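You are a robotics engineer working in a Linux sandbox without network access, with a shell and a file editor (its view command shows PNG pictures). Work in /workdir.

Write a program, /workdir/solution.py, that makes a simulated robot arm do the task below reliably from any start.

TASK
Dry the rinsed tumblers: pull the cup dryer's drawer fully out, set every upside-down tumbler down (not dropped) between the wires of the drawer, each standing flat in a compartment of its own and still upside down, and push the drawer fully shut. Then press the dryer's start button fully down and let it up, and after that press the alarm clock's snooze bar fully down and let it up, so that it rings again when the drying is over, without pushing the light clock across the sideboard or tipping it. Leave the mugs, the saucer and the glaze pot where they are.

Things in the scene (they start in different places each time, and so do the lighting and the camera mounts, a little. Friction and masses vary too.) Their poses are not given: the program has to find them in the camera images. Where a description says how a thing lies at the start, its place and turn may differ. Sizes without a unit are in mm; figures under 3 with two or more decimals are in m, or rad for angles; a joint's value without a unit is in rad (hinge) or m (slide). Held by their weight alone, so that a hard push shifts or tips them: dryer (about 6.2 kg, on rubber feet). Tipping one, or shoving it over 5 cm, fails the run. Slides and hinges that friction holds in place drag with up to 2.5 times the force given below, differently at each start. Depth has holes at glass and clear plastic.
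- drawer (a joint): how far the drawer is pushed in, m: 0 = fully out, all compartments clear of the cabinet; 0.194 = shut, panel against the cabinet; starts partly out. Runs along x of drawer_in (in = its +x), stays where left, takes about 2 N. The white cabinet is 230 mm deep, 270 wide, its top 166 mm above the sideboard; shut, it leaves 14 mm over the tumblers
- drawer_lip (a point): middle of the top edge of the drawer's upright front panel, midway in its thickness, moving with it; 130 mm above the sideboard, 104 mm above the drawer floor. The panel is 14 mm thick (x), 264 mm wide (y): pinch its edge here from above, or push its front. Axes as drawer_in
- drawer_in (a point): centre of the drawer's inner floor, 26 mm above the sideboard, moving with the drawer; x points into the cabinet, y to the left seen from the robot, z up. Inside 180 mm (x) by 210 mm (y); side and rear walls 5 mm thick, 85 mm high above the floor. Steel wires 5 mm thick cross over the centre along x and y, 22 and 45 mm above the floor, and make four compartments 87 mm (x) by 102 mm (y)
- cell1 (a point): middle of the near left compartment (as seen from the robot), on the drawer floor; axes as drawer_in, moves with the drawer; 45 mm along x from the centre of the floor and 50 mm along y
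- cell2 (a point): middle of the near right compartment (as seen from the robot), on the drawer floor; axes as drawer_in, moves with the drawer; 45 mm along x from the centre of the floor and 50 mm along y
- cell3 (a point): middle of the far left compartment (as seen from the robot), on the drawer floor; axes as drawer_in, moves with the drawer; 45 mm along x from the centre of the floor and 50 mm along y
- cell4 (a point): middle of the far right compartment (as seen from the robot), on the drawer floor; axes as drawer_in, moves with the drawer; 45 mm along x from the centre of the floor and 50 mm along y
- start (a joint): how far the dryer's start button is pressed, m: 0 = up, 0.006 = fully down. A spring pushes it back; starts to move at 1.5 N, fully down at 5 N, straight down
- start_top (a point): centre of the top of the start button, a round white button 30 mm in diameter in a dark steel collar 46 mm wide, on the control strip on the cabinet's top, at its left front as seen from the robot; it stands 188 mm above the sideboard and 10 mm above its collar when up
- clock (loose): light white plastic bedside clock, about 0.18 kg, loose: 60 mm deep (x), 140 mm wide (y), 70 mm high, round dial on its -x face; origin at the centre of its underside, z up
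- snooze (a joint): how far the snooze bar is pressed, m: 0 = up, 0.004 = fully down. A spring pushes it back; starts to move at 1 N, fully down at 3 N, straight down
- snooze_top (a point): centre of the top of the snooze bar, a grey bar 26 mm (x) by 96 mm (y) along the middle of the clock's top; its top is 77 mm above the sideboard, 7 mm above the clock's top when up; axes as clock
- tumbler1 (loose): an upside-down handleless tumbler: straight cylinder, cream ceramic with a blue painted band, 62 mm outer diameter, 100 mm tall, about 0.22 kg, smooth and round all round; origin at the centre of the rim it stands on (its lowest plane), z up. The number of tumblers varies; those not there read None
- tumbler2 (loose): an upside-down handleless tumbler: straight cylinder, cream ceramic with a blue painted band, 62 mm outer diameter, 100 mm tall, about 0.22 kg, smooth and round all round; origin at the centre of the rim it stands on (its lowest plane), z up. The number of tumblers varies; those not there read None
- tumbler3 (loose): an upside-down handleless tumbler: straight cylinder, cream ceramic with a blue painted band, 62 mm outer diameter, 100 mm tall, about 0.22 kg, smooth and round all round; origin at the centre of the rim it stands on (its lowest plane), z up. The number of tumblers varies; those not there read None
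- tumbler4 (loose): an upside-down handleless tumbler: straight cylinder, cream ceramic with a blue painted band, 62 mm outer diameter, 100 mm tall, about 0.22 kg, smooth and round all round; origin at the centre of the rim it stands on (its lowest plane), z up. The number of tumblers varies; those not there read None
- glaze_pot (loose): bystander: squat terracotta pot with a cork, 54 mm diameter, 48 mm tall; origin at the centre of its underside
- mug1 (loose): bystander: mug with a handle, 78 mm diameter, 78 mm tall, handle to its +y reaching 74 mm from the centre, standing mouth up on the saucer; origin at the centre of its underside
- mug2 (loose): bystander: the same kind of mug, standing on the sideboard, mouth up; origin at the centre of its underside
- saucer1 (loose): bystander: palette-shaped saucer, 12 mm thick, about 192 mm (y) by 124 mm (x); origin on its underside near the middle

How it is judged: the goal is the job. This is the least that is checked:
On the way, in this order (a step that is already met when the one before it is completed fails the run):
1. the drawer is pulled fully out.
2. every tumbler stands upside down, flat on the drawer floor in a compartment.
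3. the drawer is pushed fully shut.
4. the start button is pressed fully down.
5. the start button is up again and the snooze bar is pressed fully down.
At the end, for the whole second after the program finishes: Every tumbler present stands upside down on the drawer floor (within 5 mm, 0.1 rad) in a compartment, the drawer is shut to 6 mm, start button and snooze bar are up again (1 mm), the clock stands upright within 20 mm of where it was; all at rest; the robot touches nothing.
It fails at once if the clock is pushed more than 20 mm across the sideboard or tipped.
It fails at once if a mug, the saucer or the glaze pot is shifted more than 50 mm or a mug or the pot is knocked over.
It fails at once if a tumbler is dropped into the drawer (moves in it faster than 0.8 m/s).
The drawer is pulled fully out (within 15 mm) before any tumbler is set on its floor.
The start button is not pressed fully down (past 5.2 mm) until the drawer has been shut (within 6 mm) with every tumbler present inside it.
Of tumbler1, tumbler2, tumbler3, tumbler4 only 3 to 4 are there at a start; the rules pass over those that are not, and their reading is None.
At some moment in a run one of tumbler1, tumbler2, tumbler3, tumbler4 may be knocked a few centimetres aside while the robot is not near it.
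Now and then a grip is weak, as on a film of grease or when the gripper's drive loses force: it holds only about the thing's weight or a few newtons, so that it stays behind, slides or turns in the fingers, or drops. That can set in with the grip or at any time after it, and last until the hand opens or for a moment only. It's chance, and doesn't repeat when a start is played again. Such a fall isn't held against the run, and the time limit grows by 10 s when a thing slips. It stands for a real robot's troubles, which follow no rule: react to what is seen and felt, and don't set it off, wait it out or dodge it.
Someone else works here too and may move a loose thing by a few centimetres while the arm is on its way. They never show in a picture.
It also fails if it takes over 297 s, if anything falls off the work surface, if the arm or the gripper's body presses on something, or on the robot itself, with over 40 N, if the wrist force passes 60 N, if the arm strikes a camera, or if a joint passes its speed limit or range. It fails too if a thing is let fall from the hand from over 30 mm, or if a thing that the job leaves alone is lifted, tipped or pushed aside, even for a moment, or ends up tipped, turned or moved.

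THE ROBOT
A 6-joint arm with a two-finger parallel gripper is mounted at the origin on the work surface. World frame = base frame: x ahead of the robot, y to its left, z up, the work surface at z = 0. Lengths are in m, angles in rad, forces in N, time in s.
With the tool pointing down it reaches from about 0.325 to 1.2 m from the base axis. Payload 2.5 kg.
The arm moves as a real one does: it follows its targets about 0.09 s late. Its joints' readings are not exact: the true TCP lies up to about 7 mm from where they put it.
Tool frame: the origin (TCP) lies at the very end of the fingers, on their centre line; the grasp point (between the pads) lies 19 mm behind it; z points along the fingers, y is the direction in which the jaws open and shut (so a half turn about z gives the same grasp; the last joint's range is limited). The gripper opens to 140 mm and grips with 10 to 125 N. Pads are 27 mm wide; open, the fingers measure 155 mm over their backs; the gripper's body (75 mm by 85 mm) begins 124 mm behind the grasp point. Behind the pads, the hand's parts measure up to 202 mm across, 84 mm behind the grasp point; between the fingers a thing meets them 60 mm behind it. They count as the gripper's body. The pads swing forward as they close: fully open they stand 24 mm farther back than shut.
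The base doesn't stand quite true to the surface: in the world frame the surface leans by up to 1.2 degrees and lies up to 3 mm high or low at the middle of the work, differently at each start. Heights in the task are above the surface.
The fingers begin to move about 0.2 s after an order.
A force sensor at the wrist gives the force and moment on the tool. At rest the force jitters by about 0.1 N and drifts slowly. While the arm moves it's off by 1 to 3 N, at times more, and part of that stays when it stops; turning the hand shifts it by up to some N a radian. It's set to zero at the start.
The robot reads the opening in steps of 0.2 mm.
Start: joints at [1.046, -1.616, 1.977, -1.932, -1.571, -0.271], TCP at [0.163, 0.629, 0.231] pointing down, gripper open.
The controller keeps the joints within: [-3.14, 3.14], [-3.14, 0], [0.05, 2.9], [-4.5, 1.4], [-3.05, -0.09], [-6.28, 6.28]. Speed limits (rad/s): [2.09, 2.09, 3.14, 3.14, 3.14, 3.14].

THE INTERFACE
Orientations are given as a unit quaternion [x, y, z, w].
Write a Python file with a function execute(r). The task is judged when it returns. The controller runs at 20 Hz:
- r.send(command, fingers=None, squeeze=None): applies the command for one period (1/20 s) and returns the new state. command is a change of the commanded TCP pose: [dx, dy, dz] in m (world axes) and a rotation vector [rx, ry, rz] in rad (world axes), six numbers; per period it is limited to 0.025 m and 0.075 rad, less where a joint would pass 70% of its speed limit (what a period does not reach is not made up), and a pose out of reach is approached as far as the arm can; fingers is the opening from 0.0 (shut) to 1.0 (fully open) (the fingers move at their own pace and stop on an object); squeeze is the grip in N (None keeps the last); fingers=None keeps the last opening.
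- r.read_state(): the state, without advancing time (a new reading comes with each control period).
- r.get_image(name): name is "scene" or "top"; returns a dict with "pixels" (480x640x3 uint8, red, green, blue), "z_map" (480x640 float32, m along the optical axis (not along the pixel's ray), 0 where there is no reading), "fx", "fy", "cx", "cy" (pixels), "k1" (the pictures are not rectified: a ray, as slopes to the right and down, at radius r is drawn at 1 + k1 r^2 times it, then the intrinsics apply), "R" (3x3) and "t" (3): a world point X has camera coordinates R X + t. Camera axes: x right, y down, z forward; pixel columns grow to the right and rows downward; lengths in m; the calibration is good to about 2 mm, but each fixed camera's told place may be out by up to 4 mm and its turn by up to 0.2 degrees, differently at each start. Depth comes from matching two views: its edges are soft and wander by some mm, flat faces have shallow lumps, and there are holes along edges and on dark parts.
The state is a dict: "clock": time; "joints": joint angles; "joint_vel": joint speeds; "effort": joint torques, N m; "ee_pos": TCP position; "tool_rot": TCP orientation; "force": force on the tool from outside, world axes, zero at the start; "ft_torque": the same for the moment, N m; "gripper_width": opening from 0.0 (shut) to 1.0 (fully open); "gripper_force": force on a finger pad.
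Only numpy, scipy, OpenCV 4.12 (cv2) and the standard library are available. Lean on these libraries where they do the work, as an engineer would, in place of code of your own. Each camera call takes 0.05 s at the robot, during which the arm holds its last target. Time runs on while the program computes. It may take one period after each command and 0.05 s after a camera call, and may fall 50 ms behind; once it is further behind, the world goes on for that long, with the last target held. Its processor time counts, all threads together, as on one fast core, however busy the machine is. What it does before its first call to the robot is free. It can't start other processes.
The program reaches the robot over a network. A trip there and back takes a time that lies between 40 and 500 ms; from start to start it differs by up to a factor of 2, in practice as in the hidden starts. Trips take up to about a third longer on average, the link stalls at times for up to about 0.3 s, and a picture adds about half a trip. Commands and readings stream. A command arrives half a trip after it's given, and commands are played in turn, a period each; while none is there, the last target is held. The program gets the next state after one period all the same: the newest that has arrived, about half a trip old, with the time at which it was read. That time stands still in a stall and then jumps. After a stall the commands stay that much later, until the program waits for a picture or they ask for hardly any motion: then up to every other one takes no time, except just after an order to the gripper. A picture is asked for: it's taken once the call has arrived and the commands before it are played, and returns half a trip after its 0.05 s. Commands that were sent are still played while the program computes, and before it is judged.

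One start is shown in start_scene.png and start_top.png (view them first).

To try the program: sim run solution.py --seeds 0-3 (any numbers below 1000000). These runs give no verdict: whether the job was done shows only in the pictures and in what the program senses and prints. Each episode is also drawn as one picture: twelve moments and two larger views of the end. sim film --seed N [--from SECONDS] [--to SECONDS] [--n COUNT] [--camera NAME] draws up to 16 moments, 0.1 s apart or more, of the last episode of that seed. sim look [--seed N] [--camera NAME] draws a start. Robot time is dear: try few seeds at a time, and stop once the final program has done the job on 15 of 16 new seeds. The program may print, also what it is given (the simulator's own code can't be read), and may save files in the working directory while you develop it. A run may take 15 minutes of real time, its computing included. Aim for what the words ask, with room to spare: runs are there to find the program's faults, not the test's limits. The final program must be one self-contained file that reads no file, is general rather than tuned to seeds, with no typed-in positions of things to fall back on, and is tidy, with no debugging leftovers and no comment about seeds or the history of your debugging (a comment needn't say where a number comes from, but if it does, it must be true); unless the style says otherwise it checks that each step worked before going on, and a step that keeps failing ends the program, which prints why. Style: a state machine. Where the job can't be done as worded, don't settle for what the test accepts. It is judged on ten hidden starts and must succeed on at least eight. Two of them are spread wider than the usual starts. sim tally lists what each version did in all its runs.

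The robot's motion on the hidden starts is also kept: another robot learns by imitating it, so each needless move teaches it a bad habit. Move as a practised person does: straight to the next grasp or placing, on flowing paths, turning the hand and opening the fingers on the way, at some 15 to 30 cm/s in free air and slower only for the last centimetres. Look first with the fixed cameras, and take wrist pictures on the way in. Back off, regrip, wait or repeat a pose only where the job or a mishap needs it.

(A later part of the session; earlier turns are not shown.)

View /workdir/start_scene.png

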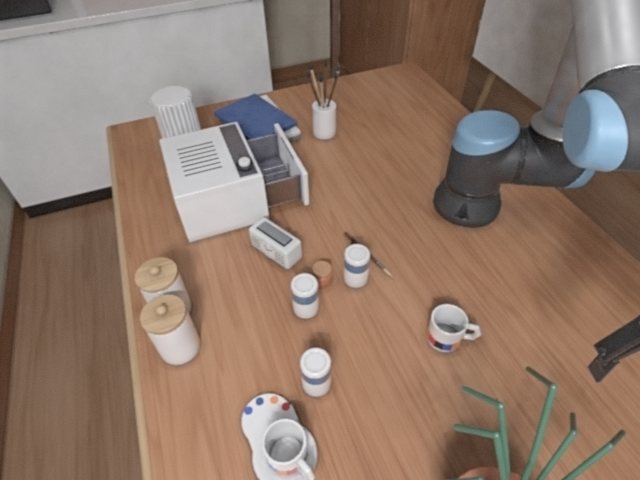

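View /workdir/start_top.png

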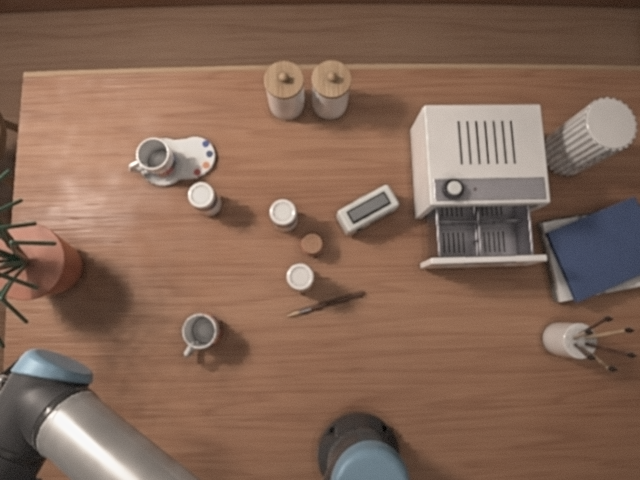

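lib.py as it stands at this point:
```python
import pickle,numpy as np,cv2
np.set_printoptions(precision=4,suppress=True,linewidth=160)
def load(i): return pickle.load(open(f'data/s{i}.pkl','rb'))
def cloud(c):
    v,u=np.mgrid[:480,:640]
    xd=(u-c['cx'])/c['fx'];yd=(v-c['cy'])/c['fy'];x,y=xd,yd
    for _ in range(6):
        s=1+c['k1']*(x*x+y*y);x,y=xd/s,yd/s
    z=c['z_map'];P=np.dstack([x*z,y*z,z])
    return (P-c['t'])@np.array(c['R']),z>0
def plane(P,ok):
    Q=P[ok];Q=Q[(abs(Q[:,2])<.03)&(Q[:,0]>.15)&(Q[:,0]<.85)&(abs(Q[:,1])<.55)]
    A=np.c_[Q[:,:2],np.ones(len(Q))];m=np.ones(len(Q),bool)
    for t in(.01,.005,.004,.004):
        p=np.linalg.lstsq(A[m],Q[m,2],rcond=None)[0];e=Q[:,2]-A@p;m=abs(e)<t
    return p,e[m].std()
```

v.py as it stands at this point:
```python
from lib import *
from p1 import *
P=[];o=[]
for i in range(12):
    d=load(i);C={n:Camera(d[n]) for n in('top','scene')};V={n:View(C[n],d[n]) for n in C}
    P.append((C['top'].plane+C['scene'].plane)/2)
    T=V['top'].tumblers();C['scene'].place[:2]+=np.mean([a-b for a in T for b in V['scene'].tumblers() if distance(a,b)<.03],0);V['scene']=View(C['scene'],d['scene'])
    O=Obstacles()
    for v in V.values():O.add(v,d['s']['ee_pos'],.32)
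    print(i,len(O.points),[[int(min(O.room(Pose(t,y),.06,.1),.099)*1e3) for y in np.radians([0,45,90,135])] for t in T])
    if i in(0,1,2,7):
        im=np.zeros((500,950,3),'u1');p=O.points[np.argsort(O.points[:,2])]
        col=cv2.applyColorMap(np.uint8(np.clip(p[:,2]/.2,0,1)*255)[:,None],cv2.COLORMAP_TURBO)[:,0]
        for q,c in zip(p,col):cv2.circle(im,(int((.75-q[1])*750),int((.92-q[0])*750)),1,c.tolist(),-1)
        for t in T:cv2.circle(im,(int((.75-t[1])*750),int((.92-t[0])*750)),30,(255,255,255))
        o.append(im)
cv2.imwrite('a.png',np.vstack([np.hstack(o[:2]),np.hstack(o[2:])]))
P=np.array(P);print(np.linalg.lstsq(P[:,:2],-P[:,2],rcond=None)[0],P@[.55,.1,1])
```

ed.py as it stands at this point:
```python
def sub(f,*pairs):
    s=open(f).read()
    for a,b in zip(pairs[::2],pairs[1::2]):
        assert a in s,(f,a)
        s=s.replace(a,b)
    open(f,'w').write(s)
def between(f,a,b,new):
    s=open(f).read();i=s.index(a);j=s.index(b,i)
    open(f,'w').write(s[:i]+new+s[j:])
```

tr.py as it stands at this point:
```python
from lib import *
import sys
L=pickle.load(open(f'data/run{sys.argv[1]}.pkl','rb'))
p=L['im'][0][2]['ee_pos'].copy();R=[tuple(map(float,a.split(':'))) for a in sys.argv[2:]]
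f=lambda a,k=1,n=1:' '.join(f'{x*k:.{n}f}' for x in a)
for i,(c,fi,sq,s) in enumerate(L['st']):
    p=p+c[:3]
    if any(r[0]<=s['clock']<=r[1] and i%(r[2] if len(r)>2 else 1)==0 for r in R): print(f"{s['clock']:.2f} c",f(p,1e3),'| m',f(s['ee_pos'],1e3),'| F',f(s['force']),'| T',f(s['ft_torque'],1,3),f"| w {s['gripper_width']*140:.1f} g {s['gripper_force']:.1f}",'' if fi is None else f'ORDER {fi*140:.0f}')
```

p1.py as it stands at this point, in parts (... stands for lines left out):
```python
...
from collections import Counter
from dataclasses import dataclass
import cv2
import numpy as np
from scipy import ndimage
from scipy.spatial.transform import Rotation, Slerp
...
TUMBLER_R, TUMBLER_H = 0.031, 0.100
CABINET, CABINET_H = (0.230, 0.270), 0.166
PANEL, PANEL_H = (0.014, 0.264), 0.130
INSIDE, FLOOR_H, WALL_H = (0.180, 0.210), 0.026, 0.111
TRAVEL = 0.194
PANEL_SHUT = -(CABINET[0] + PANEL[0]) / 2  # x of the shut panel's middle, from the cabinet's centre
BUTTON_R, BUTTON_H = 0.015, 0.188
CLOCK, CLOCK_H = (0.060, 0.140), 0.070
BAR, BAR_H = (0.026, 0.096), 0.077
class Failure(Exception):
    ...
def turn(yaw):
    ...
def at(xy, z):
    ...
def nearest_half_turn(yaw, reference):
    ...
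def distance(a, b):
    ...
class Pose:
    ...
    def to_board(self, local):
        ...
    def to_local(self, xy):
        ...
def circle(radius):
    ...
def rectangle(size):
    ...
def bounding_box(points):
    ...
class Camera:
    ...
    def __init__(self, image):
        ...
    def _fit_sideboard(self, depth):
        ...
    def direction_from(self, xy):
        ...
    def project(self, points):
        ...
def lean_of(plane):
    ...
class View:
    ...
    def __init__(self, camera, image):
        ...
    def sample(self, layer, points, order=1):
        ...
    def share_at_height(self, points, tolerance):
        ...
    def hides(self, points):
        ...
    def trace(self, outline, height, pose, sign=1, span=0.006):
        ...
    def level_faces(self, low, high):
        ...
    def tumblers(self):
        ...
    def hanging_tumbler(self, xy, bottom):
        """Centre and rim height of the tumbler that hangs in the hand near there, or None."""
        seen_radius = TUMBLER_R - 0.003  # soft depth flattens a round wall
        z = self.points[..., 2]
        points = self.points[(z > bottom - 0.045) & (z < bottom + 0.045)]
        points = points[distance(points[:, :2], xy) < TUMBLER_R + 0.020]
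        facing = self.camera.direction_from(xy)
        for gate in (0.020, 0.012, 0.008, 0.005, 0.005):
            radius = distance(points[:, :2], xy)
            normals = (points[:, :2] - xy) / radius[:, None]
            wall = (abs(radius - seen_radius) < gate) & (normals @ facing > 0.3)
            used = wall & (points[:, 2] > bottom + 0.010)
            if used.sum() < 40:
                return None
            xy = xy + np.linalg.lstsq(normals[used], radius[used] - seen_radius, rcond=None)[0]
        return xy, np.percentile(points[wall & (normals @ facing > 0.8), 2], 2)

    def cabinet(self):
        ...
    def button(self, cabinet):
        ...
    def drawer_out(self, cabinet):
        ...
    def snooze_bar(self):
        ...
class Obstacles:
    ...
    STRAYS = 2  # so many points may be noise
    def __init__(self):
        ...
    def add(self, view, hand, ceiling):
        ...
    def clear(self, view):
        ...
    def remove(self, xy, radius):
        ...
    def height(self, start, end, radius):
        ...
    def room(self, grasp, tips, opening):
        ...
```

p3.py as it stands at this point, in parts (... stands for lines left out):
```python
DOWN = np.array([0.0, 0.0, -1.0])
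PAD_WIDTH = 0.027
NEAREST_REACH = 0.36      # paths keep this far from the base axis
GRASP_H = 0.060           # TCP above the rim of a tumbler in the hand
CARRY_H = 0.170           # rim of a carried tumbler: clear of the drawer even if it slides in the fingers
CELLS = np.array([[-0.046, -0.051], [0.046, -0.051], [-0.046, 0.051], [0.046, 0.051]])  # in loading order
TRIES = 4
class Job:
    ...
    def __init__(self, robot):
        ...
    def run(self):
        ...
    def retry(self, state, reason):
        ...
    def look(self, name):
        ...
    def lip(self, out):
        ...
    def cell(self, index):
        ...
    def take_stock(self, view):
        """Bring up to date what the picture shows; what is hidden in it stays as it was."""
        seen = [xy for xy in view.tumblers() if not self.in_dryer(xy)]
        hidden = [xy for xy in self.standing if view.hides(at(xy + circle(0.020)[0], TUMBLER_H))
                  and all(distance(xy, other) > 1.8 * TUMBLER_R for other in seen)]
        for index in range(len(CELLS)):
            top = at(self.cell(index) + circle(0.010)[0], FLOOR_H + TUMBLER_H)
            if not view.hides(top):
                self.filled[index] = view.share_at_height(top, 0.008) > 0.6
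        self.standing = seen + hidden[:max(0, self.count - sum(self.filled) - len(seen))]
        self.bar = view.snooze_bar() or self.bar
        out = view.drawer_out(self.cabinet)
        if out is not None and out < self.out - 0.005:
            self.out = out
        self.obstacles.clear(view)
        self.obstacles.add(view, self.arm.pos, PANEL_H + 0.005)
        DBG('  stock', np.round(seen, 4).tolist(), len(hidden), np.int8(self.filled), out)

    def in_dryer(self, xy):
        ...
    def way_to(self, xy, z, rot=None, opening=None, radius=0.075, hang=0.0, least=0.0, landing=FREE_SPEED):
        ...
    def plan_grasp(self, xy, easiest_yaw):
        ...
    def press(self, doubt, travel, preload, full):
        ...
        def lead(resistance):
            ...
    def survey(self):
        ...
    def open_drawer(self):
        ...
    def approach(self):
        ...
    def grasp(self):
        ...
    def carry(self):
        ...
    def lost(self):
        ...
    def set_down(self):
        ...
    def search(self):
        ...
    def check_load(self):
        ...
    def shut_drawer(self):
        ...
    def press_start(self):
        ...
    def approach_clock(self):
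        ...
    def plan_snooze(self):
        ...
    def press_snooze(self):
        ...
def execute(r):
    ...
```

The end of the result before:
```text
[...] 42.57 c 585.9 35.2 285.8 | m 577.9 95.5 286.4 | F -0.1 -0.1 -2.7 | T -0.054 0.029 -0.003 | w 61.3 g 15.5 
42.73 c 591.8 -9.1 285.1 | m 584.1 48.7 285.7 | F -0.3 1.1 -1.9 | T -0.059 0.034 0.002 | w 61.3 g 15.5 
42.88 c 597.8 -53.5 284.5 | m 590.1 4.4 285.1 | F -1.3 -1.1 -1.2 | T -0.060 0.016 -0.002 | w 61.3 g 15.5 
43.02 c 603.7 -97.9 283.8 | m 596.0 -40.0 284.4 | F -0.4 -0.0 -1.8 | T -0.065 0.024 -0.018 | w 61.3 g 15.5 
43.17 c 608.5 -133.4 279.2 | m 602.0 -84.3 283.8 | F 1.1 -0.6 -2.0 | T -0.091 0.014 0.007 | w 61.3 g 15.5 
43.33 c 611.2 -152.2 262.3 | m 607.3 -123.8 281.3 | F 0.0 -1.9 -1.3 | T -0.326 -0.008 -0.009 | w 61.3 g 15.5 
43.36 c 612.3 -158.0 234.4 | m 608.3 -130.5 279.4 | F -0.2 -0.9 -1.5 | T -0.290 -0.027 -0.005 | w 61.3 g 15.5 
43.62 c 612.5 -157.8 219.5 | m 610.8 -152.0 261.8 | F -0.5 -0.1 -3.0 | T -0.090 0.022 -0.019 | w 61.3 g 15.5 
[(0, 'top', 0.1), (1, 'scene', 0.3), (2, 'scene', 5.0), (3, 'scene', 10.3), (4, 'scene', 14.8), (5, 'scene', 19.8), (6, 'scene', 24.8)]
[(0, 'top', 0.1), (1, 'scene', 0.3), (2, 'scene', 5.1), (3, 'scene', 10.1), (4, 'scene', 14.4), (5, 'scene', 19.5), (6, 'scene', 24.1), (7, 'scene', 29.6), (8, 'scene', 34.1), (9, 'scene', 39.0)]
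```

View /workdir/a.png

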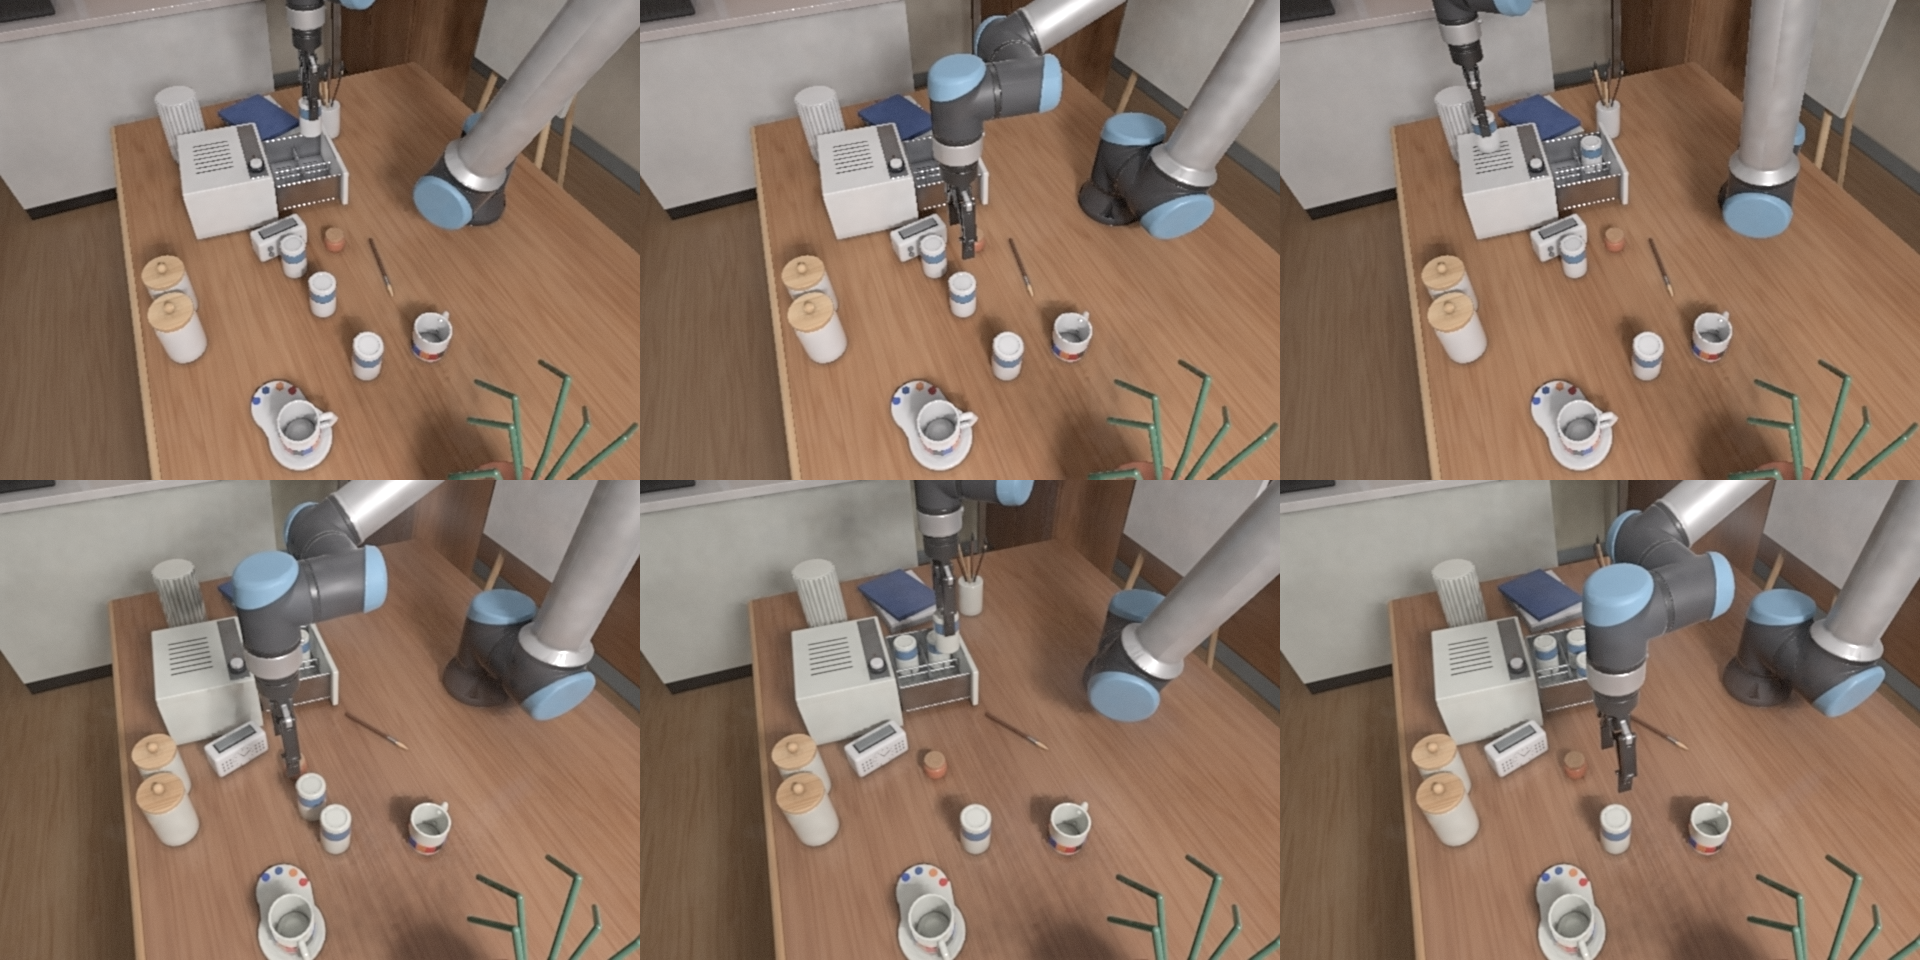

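```bash
cd /workdir; cat > acc.py <<'E'
from lib import *
from p1 import *
import sys
mm=lambda a:(1e3*np.array(a)).round(1).tolist()
o=[]
for h in sys.argv[1:]:
    L=pickle.load(open(f'data/run{h}.pkl','rb'));I=L['im'];C={x[0]:Camera(x[3]) for x in I[:2]};V={x[0]:View(C[x[0]],x[3]) for x in I[:2]}
    cab=V['top'].cabinet();C['scene'].place[:2]+=cab.xy-V['scene'].cabinet().xy
    dr=Pose(cab.to_board([-.025-TRAVEL,0]),cab.yaw);v=View(C['scene'],I[-2][3]);out=[]
    for c in [[-.046,-.051],[.046,-.051],[-.046,.051],[.046,.051]]:
        p=v.points[abs(v.points[...,2]-.126)<.005][:,:2];xy=dr.to_board(c)
        if (distance(p,xy)<.02).sum()<20:continue
        for _ in range(4):xy=p[distance(p,xy)<.034].mean(0)
        out.append(mm(dr.to_local(v.trace(circle(.03),.125,Pose(xy))[0].xy)-c))
    print(h,out)
    g=np.dstack(np.meshgrid(np.arange(.13,-.13,-.0008),np.arange(.15,-.15,-.0008),indexing='ij'));u=C['scene'].project(at(dr.to_board(g),.126))[0].astype('f4')
    o.append(cv2.remap(v.colour[...,::-1].copy(),u,None,cv2.INTER_CUBIC))
while len(o)%5:o.append(o[0]*0)
cv2.imwrite('a.png',np.vstack([np.hstack(o[i:i+5]) for i in range(0,len(o),5)]))
E
python3 acc.py 79816 24496 91010 42789 76171; cp a.png b.png
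cat > v.py <<'E'
from lib import *
from p1 import *
o=[]
for h,k in((76171,4),(76171,6),(76171,8),(42789,4),(24496,8)):
    L=pickle.load(open(f'data/run{h}.pkl','rb'));c=Camera(L['im'][1][3]);s=L['im'][k][2];u=c.project(s['ee_pos'])[0].astype(int)
    o.append(cv2.resize(L['im'][k][3]['pixels'][u[1]-30:u[1]+30,u[0]-25:u[0]+25,::-1],(375,450),interpolation=cv2.INTER_CUBIC))
cv2.imwrite('a.png',np.vstack([cv2.imread('b.png'),np.hstack(o)]))
E
python3 v.py
```

View /workdir/a.png

```text
79816 [[1.2, 1.7], [-12.4, 2.8], [0.6, -4.6], [-0.1, -6.5]]
24496 [[0.6, 1.0], [-1.0, 1.8], [-3.9, -1.5]]
91010 [[-2.5, -0.8], [-3.1, -3.9], [-2.1, -0.5]]
42789 [[1.0, -2.2], [0.6, -3.0], [-1.3, -1.9], [-0.2, -1.1]]
76171 [[-1.4, -2.4], [-0.9, -1.3], [-0.9, -4.8]]
```

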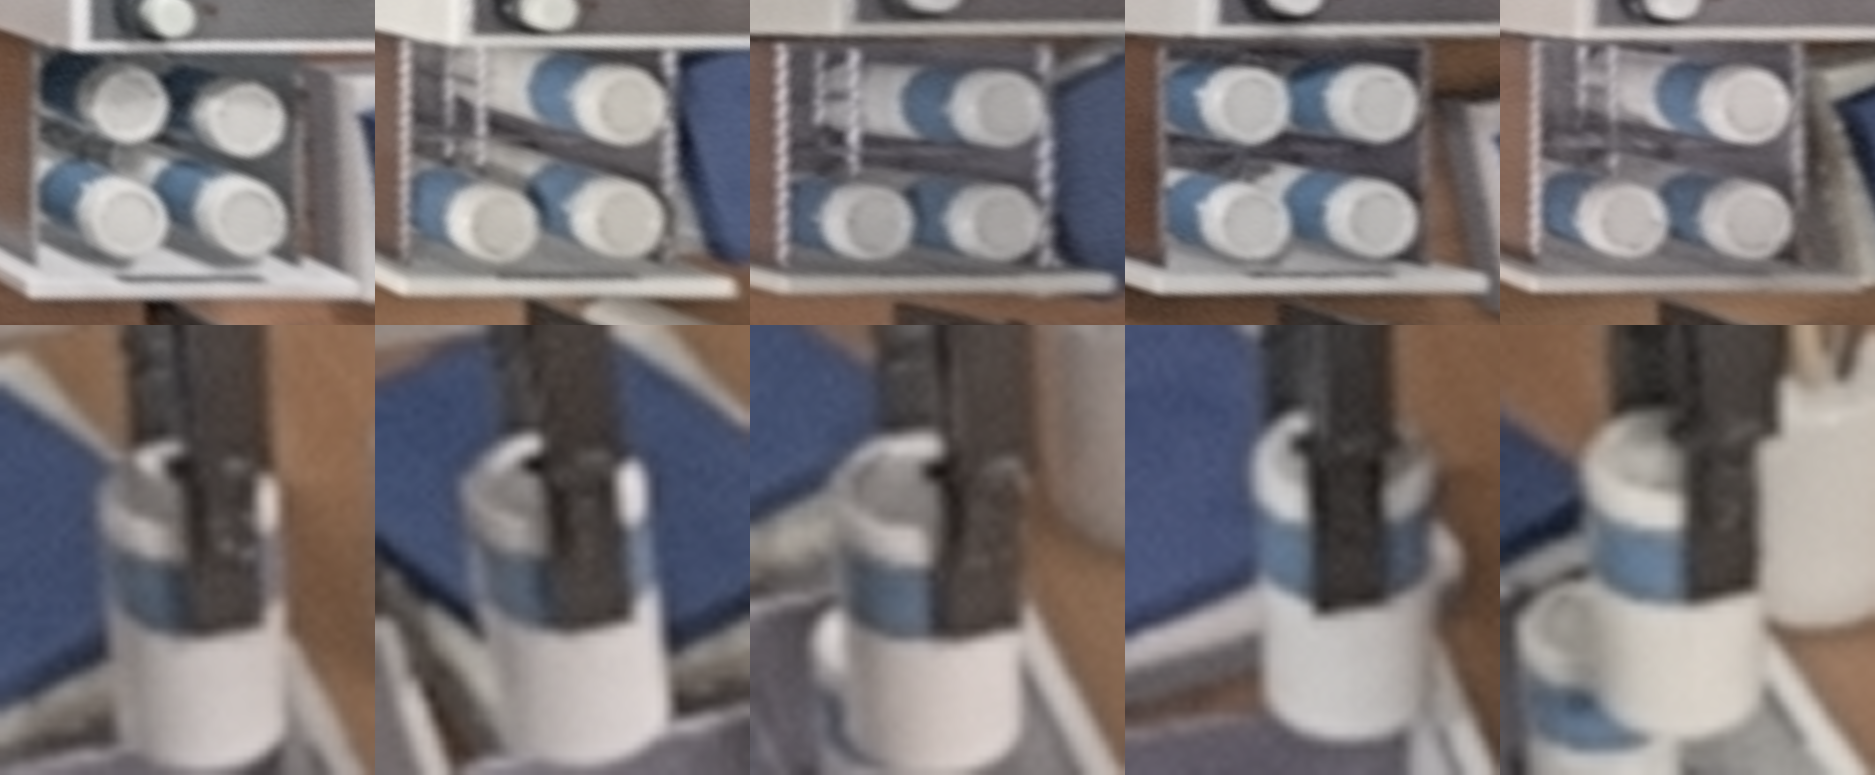

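```bash
cd /workdir; python3 - <<'E'
from ed import *
sub('p1.py','TUMBLER_R - 0.003  #','TUMBLER_R - 0.0015  #',
'''np.percentile(points[wall & (normals @ facing > 0.8), 2], 2)''','''np.percentile(points[wall, 2], 2) - 0.005  # depth fades out just above the rim''')
sub('p3.py','''        out = view.drawer_out(self.cabinet)
        if out is not None and out < self.out - 0.005:
            self.out = out
''','''        lip = at(Pose(self.lip(self.out), self.cabinet.yaw).to_board(np.linspace([0, -0.12], [0, 0.12], 40)), PANEL_H)
        out = None if view.hides(lip) else view.drawer_out(self.cabinet)
        if out is not None and out < self.out - 0.006:
            self.out = out
''')
E
cat > v.py <<'E'
from lib import *
from p1 import *
import glob
for f in glob.glob('data/run*.pkl'):
    L=pickle.load(open(f,'rb'));I=L['im'];c=Camera(I[1][3]);cab=View(c,I[1][3]).cabinet();o=[]
    lip=at(Pose(cab.to_board([PANEL_SHUT-TRAVEL,0]),cab.yaw).to_board(np.linspace([0, -0.12], [0, 0.12], 40)), PANEL_H)
    for x in I[3:-1]:
        if x[0]=='scene':v=View(c,x[3]);o.append('H' if v.hides(lip) else round(1e3*(v.drawer_out(cab) or 0)))
    print(f,o)
E
python3 v.py; cat p1.py p2.py p3.py log.py > dev.py; time sim run dev.py --seeds 8-13 > o.txt; grep -v -e '  > ' -e stock -e survey -e drawn o.txt
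```

```text
data/run76171.pkl ['H', 192, 'H', 192, 192, 'H', 192]
data/run91010.pkl [193, 193, 'H', 193, 193, 'H', 193]
data/run24496.pkl ['H', 195, 'H', 195, 195, 'H', 195]
data/run80341.pkl [87, 'H', 'H', 195, 194, 194, 194]
data/run67818.pkl [194, 194, 194, 194, 'H', 'H']
data/run79816.pkl [197, 'H', 'H', 197, 197, 'H', 196, 196, 197]
data/run42789.pkl [192, 'H', 193, 193, 193, 'H', 193, 193, 193]
data/run62489.pkl ['H', 194, 'H']
seed 8: ran (67.33 s, 0.56 s of it while the program computed)
  peaks (forces smoothed over 0.04 s; joint_speed as a share of its limit): {'wrist_N': 22.81, 'joint_speed': 0.38}; upsets: ['tumbler1 was moved 16 mm at 3.5 s', 'tumbler4 knocked at 14.0 s']
  printed:
      pinch -0.0029
      stop 0.002
      grasp [ 0.4515 -0.0138] 0.0 0.1 0.0202
      hang -0.0015 0.0055 -0.0013
      contact [ 0.4649 -0.2857  0.0861] 0.086
      grasp [0.3889 0.1808] 0.0 0.1 0.0604
      hang 0.0011 -0.0006 -0.0014
      contact [ 0.554  -0.2795  0.0858] 0.0861
      grasp [0.5333 0.4149] 0.0 0.1 0.0744
      hang 0.0022 0.001 -0.0006
      contact [ 0.4541 -0.1842  0.0859] 0.0859
      grasp [0.6273 0.2836] 0.8727 0.1 0.0193
      hang 0.0059 -0.0032 -0.001
      contact [ 0.5421 -0.178   0.0893] 0.0859
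      shut -0.0015
      press [ 0.6367 -0.1374  0.1862] 0.005
      press [0.5622 0.0624 0.0724] 0.0033
    Done.
    log 48135
seed 9: ran (63.69 s, 0.47 s of it while the program computed)
  peaks (forces smoothed over 0.04 s; joint_speed as a share of its limit): {'wrist_N': 21.76, 'joint_speed': 0.35}; upsets: ['tumbler1 was moved 22 mm at 29.3 s', 'tumbler4 knocked at 37.6 s']
  printed:
      pinch -0.001
      stop -0.0012
      grasp [0.5418 0.0537] 0.0 0.1 0.0243
      hang -0.0009 0.0051 -0.0004
      contact [ 0.5272 -0.2712  0.0871] 0.086
      grasp [0.4967 0.1627] 0.0 0.1 0.0624
      hang 0.0023 0.0004 -0.0018
      contact [ 0.6158 -0.2652  0.0872] 0.0865
      grasp [0.6514 0.2573] 0.0 0.1 0.0387
      hang -0.0013 -0.0001 -0.0016
      contact [ 0.5208 -0.1694  0.0871] 0.0868
      grasp [0.4779 0.4757] 0.0 0.1 0.1197
      hang -0.0012 -0.0008 0.0004
      contact [ 0.6123 -0.1632  0.0874] 0.087
      shut -0.0012
      press [ 0.6995 -0.1236  0.187 ] 0.0058
      press [0.7169 0.1071 0.0719] 0.0034
    Done.
    log 48240
seed 10: ran (50.78 s, 0.22 s of it while the program computed)
  peaks (forces smoothed over 0.04 s; joint_speed as a share of its limit): {'wrist_N': 20.52, 'joint_speed': 0.46}; upsets: ['tumbler2 knocked at 19.1 s']
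  printed:
      pinch -0.0033
      stop 0.0001
      grasp [0.3702 0.2207] 0.0 0.1 0.0437
      hang -0.0005 0.006 -0.0025
      contact [ 0.4766 -0.2672  0.0869] 0.086
      grasp [0.6314 0.2721] 0.0 0.1 0.0505
      hang 0.0007 0.0 -0.0026
      contact [ 0.5668 -0.2748  0.1043] 0.0864
      grasp [0.5471 0.092 ] -0.5236 0.1 0.0253
      hang -0.0014 -0.0023 -0.001
      contact [ 0.4862 -0.1657  0.0869] 0.0864
      shut -0.0011
      press [ 0.6704 -0.1471  0.1885] 0.0055
      press [0.6153 0.0109 0.072 ] 0.0035
    Done.
    log 85677
seed 11: ran (65.34 s, 0.37 s of it while the program computed)
  peaks (forces smoothed over 0.04 s; joint_speed as a share of its limit): {'wrist_N': 23.61, 'joint_speed': 0.38}; upsets: ['tumbler3 knocked at 20.9 s']
  printed:
      pinch -0.0062
      stop 0.0018
      grasp [0.5266 0.0165] 0.0 0.1 0.022
      hang 0.0018 0.0016 -0.0003
      contact [ 0.4135 -0.3419  0.086 ] 0.086
      grasp [0.4168 0.1392] 0.0 0.1 0.093
      hang 0.0012 0.0016 0.0011
      contact [ 0.5054 -0.3519  0.0863] 0.086
      grasp [0.5477 0.2667] 0.0 0.1 0.0745
      hang 0.0025 -0.0004 0.0005
      contact [ 0.4238 -0.2403  0.086 ] 0.0862
      grasp [0.5076 0.4548] 0.0 0.1 0.0889
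      hang 0.0017 -0.0013 0.0026
      contact [ 0.5161 -0.2504  0.086 ] 0.0861
      shut -0.0014
      press [ 0.6118 -0.2266  0.1887] 0.0058
      press [ 0.6483 -0.0082  0.0724] 0.0034
    Done.
    log 18064
seed 12: ran (64.57 s, 0.35 s of it while the program computed)
  peaks (forces smoothed over 0.04 s; joint_speed as a share of its limit): {'wrist_N': 22.28, 'joint_speed': 0.39}; upsets: ['tumbler2 knocked at 13.6 s']
  printed:
      pinch -0.0004
      stop -0.0009
      grasp [0.4421 0.1094] 0.0 0.1 0.0785
      hang -0.0023 0.006 -0.0017
      contact [ 0.4172 -0.285   0.0867] 0.086
      grasp [0.4007 0.3145] 0.0 0.1 0.0261
      hang -0.001 -0.0001 -0.0004
      contact [ 0.5077 -0.2922  0.0865] 0.0864
      grasp [0.5936 0.2058] 0.0 0.1 0.0324
      hang 0.0032 -0.001 -0.0009
      contact [ 0.4198 -0.1829  0.0873] 0.0865
      grasp [0.4448 0.4618] 0.0 0.1 1.0
      hang -0.0021 -0.0008 -0.0015
      contact [ 0.5168 -0.1906  0.0866] 0.0869
      shut -0.0015
      press [ 0.6073 -0.1637  0.1889] 0.0053
      press [0.7114 0.0024 0.072 ] 0.0038
    Done.
    log 35434
seed 13: ran (60.16 s, 0.42 s of it while the program computed)
  peaks (forces smoothed over 0.04 s; joint_speed as a share of its limit): {'wrist_N': 21.45, 'joint_speed': 0.38}; upsets: ['tumbler1 was moved 32 mm at 21.1 s', 'tumbler1 knocked at 51.0 s']
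  printed:
      pinch -0.0019
      stop -0.0023
      grasp [0.6557 0.1834] 0.0 0.1 0.0564
      hang 0.0015 0.0072 -0.002
      contact [ 0.4777 -0.2444  0.0865] 0.086
      grasp [0.4185 0.2532] 0.0 0.1 0.0705
      hang -0.0025 -0.0012 -0.0004
      contact [ 0.5735 -0.25    0.0857] 0.0862
      grasp [0.4187 0.4855] 0.0 0.1 0.0544
    Trying again: a tumbler slipped from the fingers.
      grasp [0.4169 0.475 ] 0.0 0.1 0.0486
      hang -0.0001 -0.0 0.0013
      contact [ 0.4853 -0.1427  0.0857] 0.086
      shut -0.0012
      press [ 0.6702 -0.12    0.182 ] 0.0056
      press [0.7019 0.0186 0.0723] 0.0036
    Done.
    log 22473
6 run

real	2m50.115s
user	0m0.031s
sys	0m0.010s
```

```bash
cd /workdir; grep -e '^seed' -e '> set_down' -e '> carry' -e '> search' o.txt | tr '\n' ' '; cat > ev.py <<'E'
from lib import *
import sys
for h in sys.argv[1:]:
    L=pickle.load(open(f'data/run{h}.pkl','rb'));print(h,[(round(s['clock'],1),round(f*140)) for c,f,q,s in L['st'] if f is not None])
E
echo; python3 ev.py 85677 48135 22473; python3 acc.py 48135 48240 85677 18064 35434 22473
```

```text
seed 8: ran (67.33 s, 0.56 s of it while the program computed)     > carry 13.6833     > set_down 16.0917     > carry 23.35     > set_down 26.55     > carry 34.7833     > set_down 38.2583     > carry 45.675     > set_down 48.8333 seed 9: ran (63.69 s, 0.47 s of it while the program computed)     > carry 11.8333     > set_down 14.35     > carry 20.85     > set_down 23.7667     > carry 31.2     > set_down 34.075     > carry 41.625     > set_down 45.175 seed 10: ran (50.78 s, 0.22 s of it while the program computed)     > carry 12.3667     > set_down 15.4917     > carry 22.2167     > set_down 25.375     > carry 31.025     > set_down 33.3083 seed 11: ran (65.34 s, 0.37 s of it while the program computed)     > carry 12.6667     > set_down 15.3333     > carry 22.2917     > set_down 25.375     > carry 32.775     > set_down 35.875     > carry 43.4167     > set_down 47.2 seed 12: ran (64.57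 s, 0.35 s of it while the program computed)     > carry 11.8917     > set_down 14.6167     > carry 21.625     > set_down 25.0083     > carry 32.3083     > set_down 35.2     > carry 42.6083     > set_down 46.15 seed 13: ran (60.16 s, 0.42 s of it while the program computed)     > carry 11.625     > set_down 14.725     > carry 21.8833     > set_down 25.1333     > carry 33.8833     > search 34.4417     > carry 38.2417     > set_down 41.8083 seed 8 drawn, picture: /workdir/pics/film_28_8.png seed 9 drawn, picture: /workdir/pics/film_28_9.png seed 10 drawn, picture: /workdir/pics/film_28_10.png seed 11 drawn, picture: /workdir/pics/film_28_11.png seed 12 drawn, picture: /workdir/pics/film_28_12.png seed 13 drawn, picture: /workdir/pics/film_28_13.png 
85677 [(0.5, 48), (4.2, 0), (7.9, 36), (8.8, 100), (10.8, 100), (11.8, 0), (17.6, 76), (18.5, 100), (20.7, 100), (21.6, 0), (26.6, 76), (27.6, 100), (29.4, 100), (30.5, 0), (35.5, 76), (36.3, 0)]
48135 [(0.6, 48), (4.4, 0), (8.9, 36), (9.9, 100), (11.9, 100), (13.1, 0), (18.6, 76), (19.7, 100), (21.8, 100), (22.8, 0), (29.1, 76), (30.2, 100), (33.1, 100), (34.2, 0), (40.9, 76), (41.8, 100), (44.0, 100), (45.0, 0), (50.5, 76), (51.5, 0)]
22473 [(0.6, 48), (4.2, 0), (6.8, 36), (7.8, 100), (10.0, 100), (11.0, 0), (17.0, 76), (17.9, 100), (20.1, 100), (21.1, 0), (27.8, 76), (28.9, 100), (32.2, 100), (33.3, 0), (35.6, 100), (36.6, 100), (37.6, 0), (44.3, 76), (45.1, 0)]
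48135 [[1.0, 0.6], [-0.1, 1.1], [-0.4, -1.7], [-1.3, 5.5]]
48240 [[2.6, 4.2], [-6.6, 14.9], [4.1, 5.3], [0.4, 6.3]]
85677 [[13.8, -0.5], [-1.9, 6.2], [1.4, 3.1]]
18064 [[1.9, 6.7], [1.3, 3.8], [1.4, 1.8], [-0.5, 1.0]]
35434 [[4.6, 1.0], [0.1, -1.7], [1.2, 2.6], [0.2, -0.2]]
22473 [[0.9, 0.0], [2.0, 0.7], [0.4, 0.2]]
```

```bash
cd /workdir; python3 tr.py 85677 26.0:27.2; echo; python3 tr.py 48135 49.7:51; echo; python3 tr.py 22473 33.5:34.6
```

View /workdir/a.png

```text
26.03 c 572.4 -279.4 131.7 | m 572.7 -279.6 161.5 | F -0.1 0.6 -2.1 | T -0.043 -0.023 -0.016 | w 61.3 g 15.8 
26.09 c 572.3 -279.4 124.0 | m 572.5 -279.5 152.5 | F 0.1 -0.0 -2.3 | T -0.063 -0.019 -0.027 | w 61.3 g 15.8 
26.13 c 572.2 -279.3 116.4 | m 572.5 -279.5 146.2 | F 0.1 -0.3 -2.7 | T -0.024 -0.028 -0.023 | w 61.3 g 15.8 
26.18 c 572.1 -279.2 108.7 | m 572.4 -279.4 138.5 | F 0.0 -0.2 -2.0 | T -0.026 -0.030 -0.012 | w 61.3 g 15.8 
26.23 c 572.0 -279.2 101.0 | m 572.3 -279.3 130.8 | F -0.2 -0.3 -2.7 | T -0.040 -0.042 -0.011 | w 61.3 g 15.8 
26.27 c 571.9 -279.1 94.5 | m 572.2 -279.3 125.7 | F -0.5 -0.4 -2.5 | T -0.043 -0.037 -0.016 | w 61.3 g 15.8 
26.27 c 571.9 -279.1 89.9 | m 572.2 -279.3 125.7 | F -0.5 -0.4 -2.5 | T -0.043 -0.037 -0.016 | w 61.3 g 15.8 
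26.27 c 571.8 -279.0 87.2 | m 572.2 -279.3 125.7 | F -0.5 -0.4 -2.5 | T -0.043 -0.037 -0.016 | w 61.3 g 15.8 
26.43 c 571.8 -279.0 86.2 | m 571.5 -278.7 102.8 | F -0.6 -0.4 -5.4 | T 0.002 0.034 0.014 | w 61.3 g 15.8 
26.47 c 571.8 -279.0 86.2 | m 571.4 -278.6 101.2 | F -0.4 -0.3 -4.1 | T -0.026 -0.003 -0.003 | w 61.3 g 15.8 
26.52 c 571.8 -279.0 86.1 | m 571.6 -278.8 100.1 | F 0.3 -0.2 0.0 | T -0.016 -0.029 -0.008 | w 61.3 g 15.7 
26.58 c 572.0 -279.2 100.1 | m 572.0 -279.2 96.4 | F 0.4 -0.9 -2.0 | T -0.071 -0.078 0.010 | w 61.3 g 15.8 
26.62 c 572.0 -279.2 100.1 | m 571.9 -279.1 92.7 | F 0.2 -0.2 -3.5 | T -0.048 -0.025 -0.018 | w 61.3 g 15.8 ORDER 76
26.69 c 572.0 -279.2 100.1 | m 571.5 -278.8 88.1 | F 0.0 -0.4 -3.6 | T -0.018 -0.017 -0.005 | w 61.3 g 15.8 
26.74 c 572.0 -279.2 100.1 | m 571.4 -278.7 86.4 | F 0.1 -0.5 -3.4 | T -0.061 -0.068 -0.034 | w 61.3 g 15.8 
26.79 c 572.0 -279.2 100.1 | m 570.9 -278.3 88.3 | F -0.2 0.4 -8.8 | T 0.052 0.067 -0.026 | w 61.3 g 15.8 
26.84 c 572.0 -279.2 100.1 | m 571.3 -278.6 94.7 | F -0.3 -0.6 -0.0 | T -0.066 -0.044 -0.007 | w 61.3 g 15.7 
26.88 c 572.0 -279.2 100.1 | m 572.0 -279.1 98.3 | F 0.5 -0.9 -0.1 | T -0.118 -0.110 0.003 | w 61.3 g 15.7 
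26.93 c 572.0 -279.2 100.1 | m 572.2 -279.3 99.8 | F 0.2 -0.7 -1.8 | T -0.059 -0.039 -0.012 | w 61.3 g 15.8 
26.99 c 572.0 -279.2 100.1 | m 572.0 -279.1 100.0 | F -0.4 -0.2 -0.2 | T -0.004 0.017 -0.003 | w 63.6 g 0.0 
27.04 c 572.0 -279.2 100.1 | m 572.0 -279.2 100.1 | F -0.2 -0.4 -0.0 | T -0.034 -0.027 -0.003 | w 74.5 g 0.0 
27.08 c 572.0 -279.2 101.1 | m 572.0 -279.2 100.1 | F -0.1 -0.4 -0.2 | T -0.031 -0.049 -0.007 | w 76.0 g 0.0 
27.12 c 572.0 -279.2 104.0 | m 572.0 -279.2 100.1 | F -0.2 -0.5 -0.3 | T -0.044 -0.054 -0.008 | w 76.0 g 0.0 
27.18 c 572.1 -279.2 108.8 | m 572.0 -279.1 100.1 | F 0.1 -0.3 -0.1 | T -0.029 -0.026 0.011 | w 76.0 g 0.0 

49.73 c 545.4 -178.5 98.7 | m 545.5 -178.3 138.0 | F 0.7 0.4 -2.1 | T -0.013 -0.009 0.018 | w 61.3 g 18.2 
49.77 c 545.3 -178.5 94.0 | m 545.5 -178.3 131.5 | F 1.2 0.6 -1.7 | T -0.016 -0.026 0.022 | w 61.3 g 18.2 
49.83 c 545.3 -178.5 91.2 | m 545.4 -178.4 123.8 | F 0.7 0.2 -1.7 | T -0.006 -0.013 0.014 | w 61.3 g 18.2 
49.88 c 545.3 -178.5 90.2 | m 545.4 -178.4 114.7 | F 1.3 0.7 -2.2 | T -0.012 -0.007 0.023 | w 61.3 g 18.2 
49.93 c 545.3 -178.5 90.2 | m 545.3 -178.4 107.2 | F 0.5 -0.1 -2.6 | T -0.008 -0.013 0.016 | w 61.3 g 18.2 
49.98 c 545.3 -178.5 90.2 | m 545.1 -178.3 101.5 | F 0.2 0.6 -2.9 | T -0.024 -0.009 0.004 | w 61.3 g 18.2 
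50.01 c 545.3 -178.5 90.2 | m 545.1 -178.3 97.8 | F 1.1 0.3 -3.8 | T -0.021 -0.018 0.010 | w 61.3 g 18.2 
50.08 c 545.3 -178.5 90.1 | m 544.9 -178.2 92.1 | F 1.1 0.2 -3.8 | T -0.020 -0.011 0.010 | w 61.3 g 18.2 
50.12 c 545.3 -178.5 90.1 | m 544.8 -178.2 90.7 | F 0.9 0.2 -3.1 | T -0.020 -0.004 0.006 | w 61.3 g 18.2 
50.18 c 545.3 -178.5 89.8 | m 544.9 -178.3 90.0 | F 1.1 0.4 -2.4 | T -0.001 -0.024 0.030 | w 61.3 g 18.2 
50.23 c 545.3 -178.5 89.5 | m 545.0 -178.3 89.9 | F 0.8 0.3 -2.0 | T 0.003 -0.013 0.017 | w 61.3 g 18.2 
50.28 c 545.3 -178.5 89.1 | m 545.1 -178.4 89.9 | F 0.8 0.6 -1.9 | T -0.007 -0.033 0.014 | w 61.3 g 18.2 
50.33 c 545.3 -178.5 88.9 | m 545.1 -178.4 89.9 | F 0.5 0.5 -1.9 | T -0.028 0.003 0.012 | w 61.3 g 18.2 
50.38 c 545.3 -178.5 88.7 | m 545.2 -178.4 89.9 | F 0.6 0.5 -1.6 | T 0.016 -0.007 0.031 | w 61.3 g 18.2 
50.43 c 545.3 -178.5 88.5 | m 545.2 -178.4 89.7 | F -0.0 1.0 1.9 | T 0.085 0.217 0.008 | w 61.3 g 18.5 
50.48 c 545.3 -178.5 89.7 | m 545.3 -178.5 89.6 | F -0.2 1.0 5.2 | T 0.197 0.321 0.007 | w 61.3 g 18.7 
50.53 c 545.3 -178.5 89.7 | m 545.5 -178.7 89.5 | F -0.7 1.4 8.1 | T 0.299 0.462 0.001 | w 61.3 g 18.9 ORDER 76
50.58 c 545.3 -178.5 89.7 | m 545.7 -178.8 89.4 | F -0.9 2.0 10.5 | T 0.385 0.582 0.009 | w 61.3 g 19.1 
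50.63 c 545.3 -178.5 89.7 | m 545.8 -178.8 89.4 | F -1.3 1.9 12.4 | T 0.443 0.689 -0.002 | w 61.3 g 19.2 
50.69 c 545.3 -178.5 89.7 | m 545.7 -178.8 89.5 | F 1.2 -0.2 2.3 | T -0.406 -0.254 0.029 | w 61.3 g 18.5 
50.73 c 545.3 -178.5 89.7 | m 545.5 -178.7 89.7 | F 1.2 0.5 -0.4 | T -0.105 -0.112 0.010 | w 61.3 g 18.3 
50.78 c 545.3 -178.5 89.7 | m 545.4 -178.6 89.7 | F 1.2 0.4 -0.4 | T -0.124 -0.099 0.008 | w 61.3 g 18.3 
50.83 c 545.3 -178.5 89.7 | m 545.3 -178.5 89.7 | F 1.1 0.2 -0.4 | T -0.142 -0.135 0.016 | w 61.3 g 18.3 
50.88 c 545.3 -178.5 89.7 | m 545.3 -178.5 89.7 | F 1.1 0.6 -0.7 | T 0.043 -0.069 0.028 | w 62.2 g 1.4 
50.91 c 545.3 -178.5 89.7 | m 545.3 -178.5 89.7 | F 0.7 0.2 0.2 | T -0.001 -0.004 -0.000 | w 69.1 g 0.0 
50.98 c 545.3 -178.5 89.7 | m 545.3 -178.5 89.7 | F 1.0 0.2 -0.2 | T -0.002 -0.007 0.030 | w 76.0 g 0.0 

33.52 c 421.8 479.9 66.9 | m 421.6 479.8 66.8 | F 0.5 -0.1 -0.2 | T -0.016 -0.008 -0.004 | w 100.0 g 0.0 
33.58 c 421.8 479.9 66.9 | m 421.7 479.8 66.8 | F 0.4 -0.3 -0.1 | T -0.012 -0.025 -0.015 | w 100.0 g 0.0 
33.64 c 421.8 479.9 66.9 | m 421.8 479.9 66.8 | F 0.3 -0.2 -0.4 | T -0.006 -0.022 -0.005 | w 88.0 g 0.0 
33.68 c 421.8 479.9 66.9 | m 421.8 479.9 66.8 | F 0.5 -0.0 -0.4 | T -0.016 -0.034 0.001 | w 77.7 g 0.0 
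33.73 c 421.8 479.9 66.9 | m 421.9 480.0 67.0 | F 0.5 0.3 -0.3 | T 0.031 -0.050 -0.009 | w 65.1 g 0.0 
33.78 c 421.8 479.9 66.9 | m 422.0 480.0 67.1 | F 1.4 -0.1 2.2 | T 0.005 -0.293 -0.028 | w 61.3 g 15.8 
33.84 c 421.8 479.9 66.9 | m 422.0 480.0 67.0 | F 0.8 -0.5 2.3 | T -0.078 -0.175 -0.018 | w 61.3 g 15.7 
33.88 c 421.8 479.9 66.9 | m 422.0 480.0 67.0 | F 1.0 -0.3 2.0 | T -0.063 -0.180 0.013 | w 61.3 g 15.7 
33.93 c 421.8 479.9 67.9 | m 422.0 480.0 67.0 | F 0.9 0.1 1.7 | T 0.071 -0.207 -0.014 | w 61.3 g 15.7 
33.98 c 421.9 479.9 70.8 | m 422.0 480.0 67.0 | F 0.9 0.1 1.7 | T 0.089 -0.208 -0.007 | w 61.3 g 15.7 
34.04 c 421.9 479.8 75.6 | m 422.0 480.0 67.0 | F 1.1 -0.0 1.8 | T 0.070 -0.207 -0.011 | w 61.3 g 15.7 
34.09 c 422.0 479.8 82.4 | m 421.9 480.0 67.1 | F 0.8 0.3 -1.1 | T 0.142 -0.100 -0.007 | w 61.3 g 15.5 
34.12 c 422.0 479.8 91.1 | m 421.8 479.8 67.4 | F 0.7 -0.1 -2.0 | T 0.109 -0.054 0.020 | w 61.3 g 15.4 
34.17 c 422.2 479.7 101.8 | m 421.6 479.7 68.6 | F 0.7 0.2 -2.1 | T 0.093 -0.049 -0.017 | w 61.3 g 15.3 
34.23 c 422.3 479.7 114.4 | m 421.5 479.6 72.3 | F 0.8 -0.1 -2.9 | T 0.109 -0.032 -0.003 | w 61.3 g 15.3 
34.27 c 422.4 479.6 128.8 | m 421.6 479.5 76.6 | F 0.3 -0.4 -2.6 | T 0.047 -0.010 -0.002 | w 61.1 g 15.3 
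34.34 c 422.6 479.5 143.6 | m 421.6 479.5 87.7 | F 0.1 -0.2 -2.7 | T -0.065 -0.019 0.004 | w 60.9 g 15.3 
34.39 c 422.7 479.5 158.3 | m 421.7 479.5 97.5 | F 0.1 -0.7 -2.2 | T -0.095 -0.022 0.006 | w 60.5 g 15.3 
34.44 c 422.8 479.4 173.1 | m 421.9 479.5 109.4 | F -0.3 -0.1 -0.9 | T -0.033 0.017 -0.003 | w 50.4 g 0.0 
34.48 c 422.8 479.4 174.1 | m 422.2 479.5 120.6 | F 0.8 -1.0 -0.1 | T -0.010 -0.031 -0.004 | w 33.6 g 0.0 
34.52 c 422.9 479.4 176.7 | m 422.3 479.5 130.1 | F -0.0 -0.1 -0.4 | T -0.027 -0.035 0.002 | w 20.2 g 0.0 
34.58 c 422.9 479.4 181.1 | m 422.7 479.6 149.7 | F 0.9 -0.4 0.1 | T -0.009 -0.033 -0.014 | w 0.6 g 0.0
```

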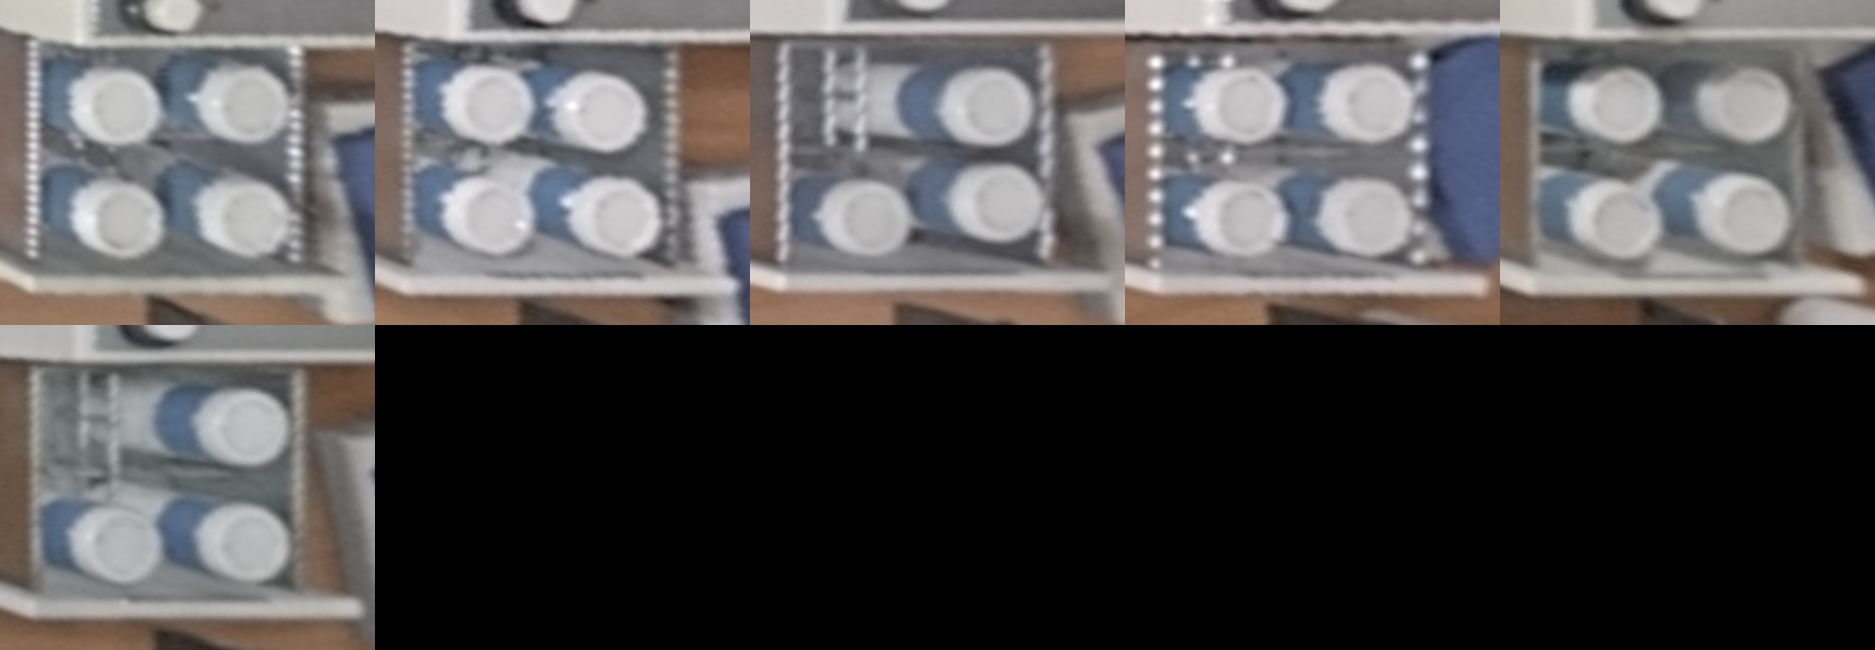

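```bash
cd /workdir; cat > v.py <<'E'
from lib import *
from p1 import *
for h,t in((62489,10.8),(24496,2.4),(48135,3.5),(48240,29.3),(22473,21.1)):
    L=pickle.load(open(f'data/run{h}.pkl','rb'));I=[x for x in L['im'] if x[0]=='scene'];c=Camera(I[0][3])
    b=[x for x in I if x[2]['clock']<t][-1];a=[x for x in I if x[2]['clock']>t+.1][0]
    B,A=View(c,b[3]).tumblers(),View(c,a[3]).tumblers()
    m=[p for p in B if .008<min(distance(p,q) for q in A)<.05]
    s=min((x[3] for x in L['st']),key=lambda s:abs(s['clock']-t))
    print(h,t,'looks',round(b[2]['clock'],1),round(a[2]['clock'],1),'tcp',s['ee_pos'],[(p,distance(p,s['ee_pos'][:2]).round(3),distance(at(p,0),s['ee_pos']).round(3)) for p in m])
E
python3 v.py
```

```text
62489 10.8 looks 10.3 14.8 tcp [0.4337 0.0896 0.1554] [(array([0.5187, 0.1898]), np.float64(0.131), np.float64(0.203))]
24496 2.4 looks 0.4 5.2 tcp [0.3278 0.2187 0.2054] [(array([0.4963, 0.1028]), np.float64(0.204), np.float64(0.29))]
48135 3.5 looks 0.5 5.6 tcp [ 0.428  -0.0064  0.1836] [(array([ 0.4433, -0.0261]), np.float64(0.025), np.float64(0.185))]
48240 29.3 looks 23.8 29.5 tcp [0.6636 0.2048 0.1809] [(array([0.6641, 0.271 ]), np.float64(0.066), np.float64(0.193))]
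22473 21.1 looks 20.0 25.1 tcp [0.4216 0.2463 0.0791] [(array([0.4327, 0.5134]), np.float64(0.267), np.float64(0.279))]
```

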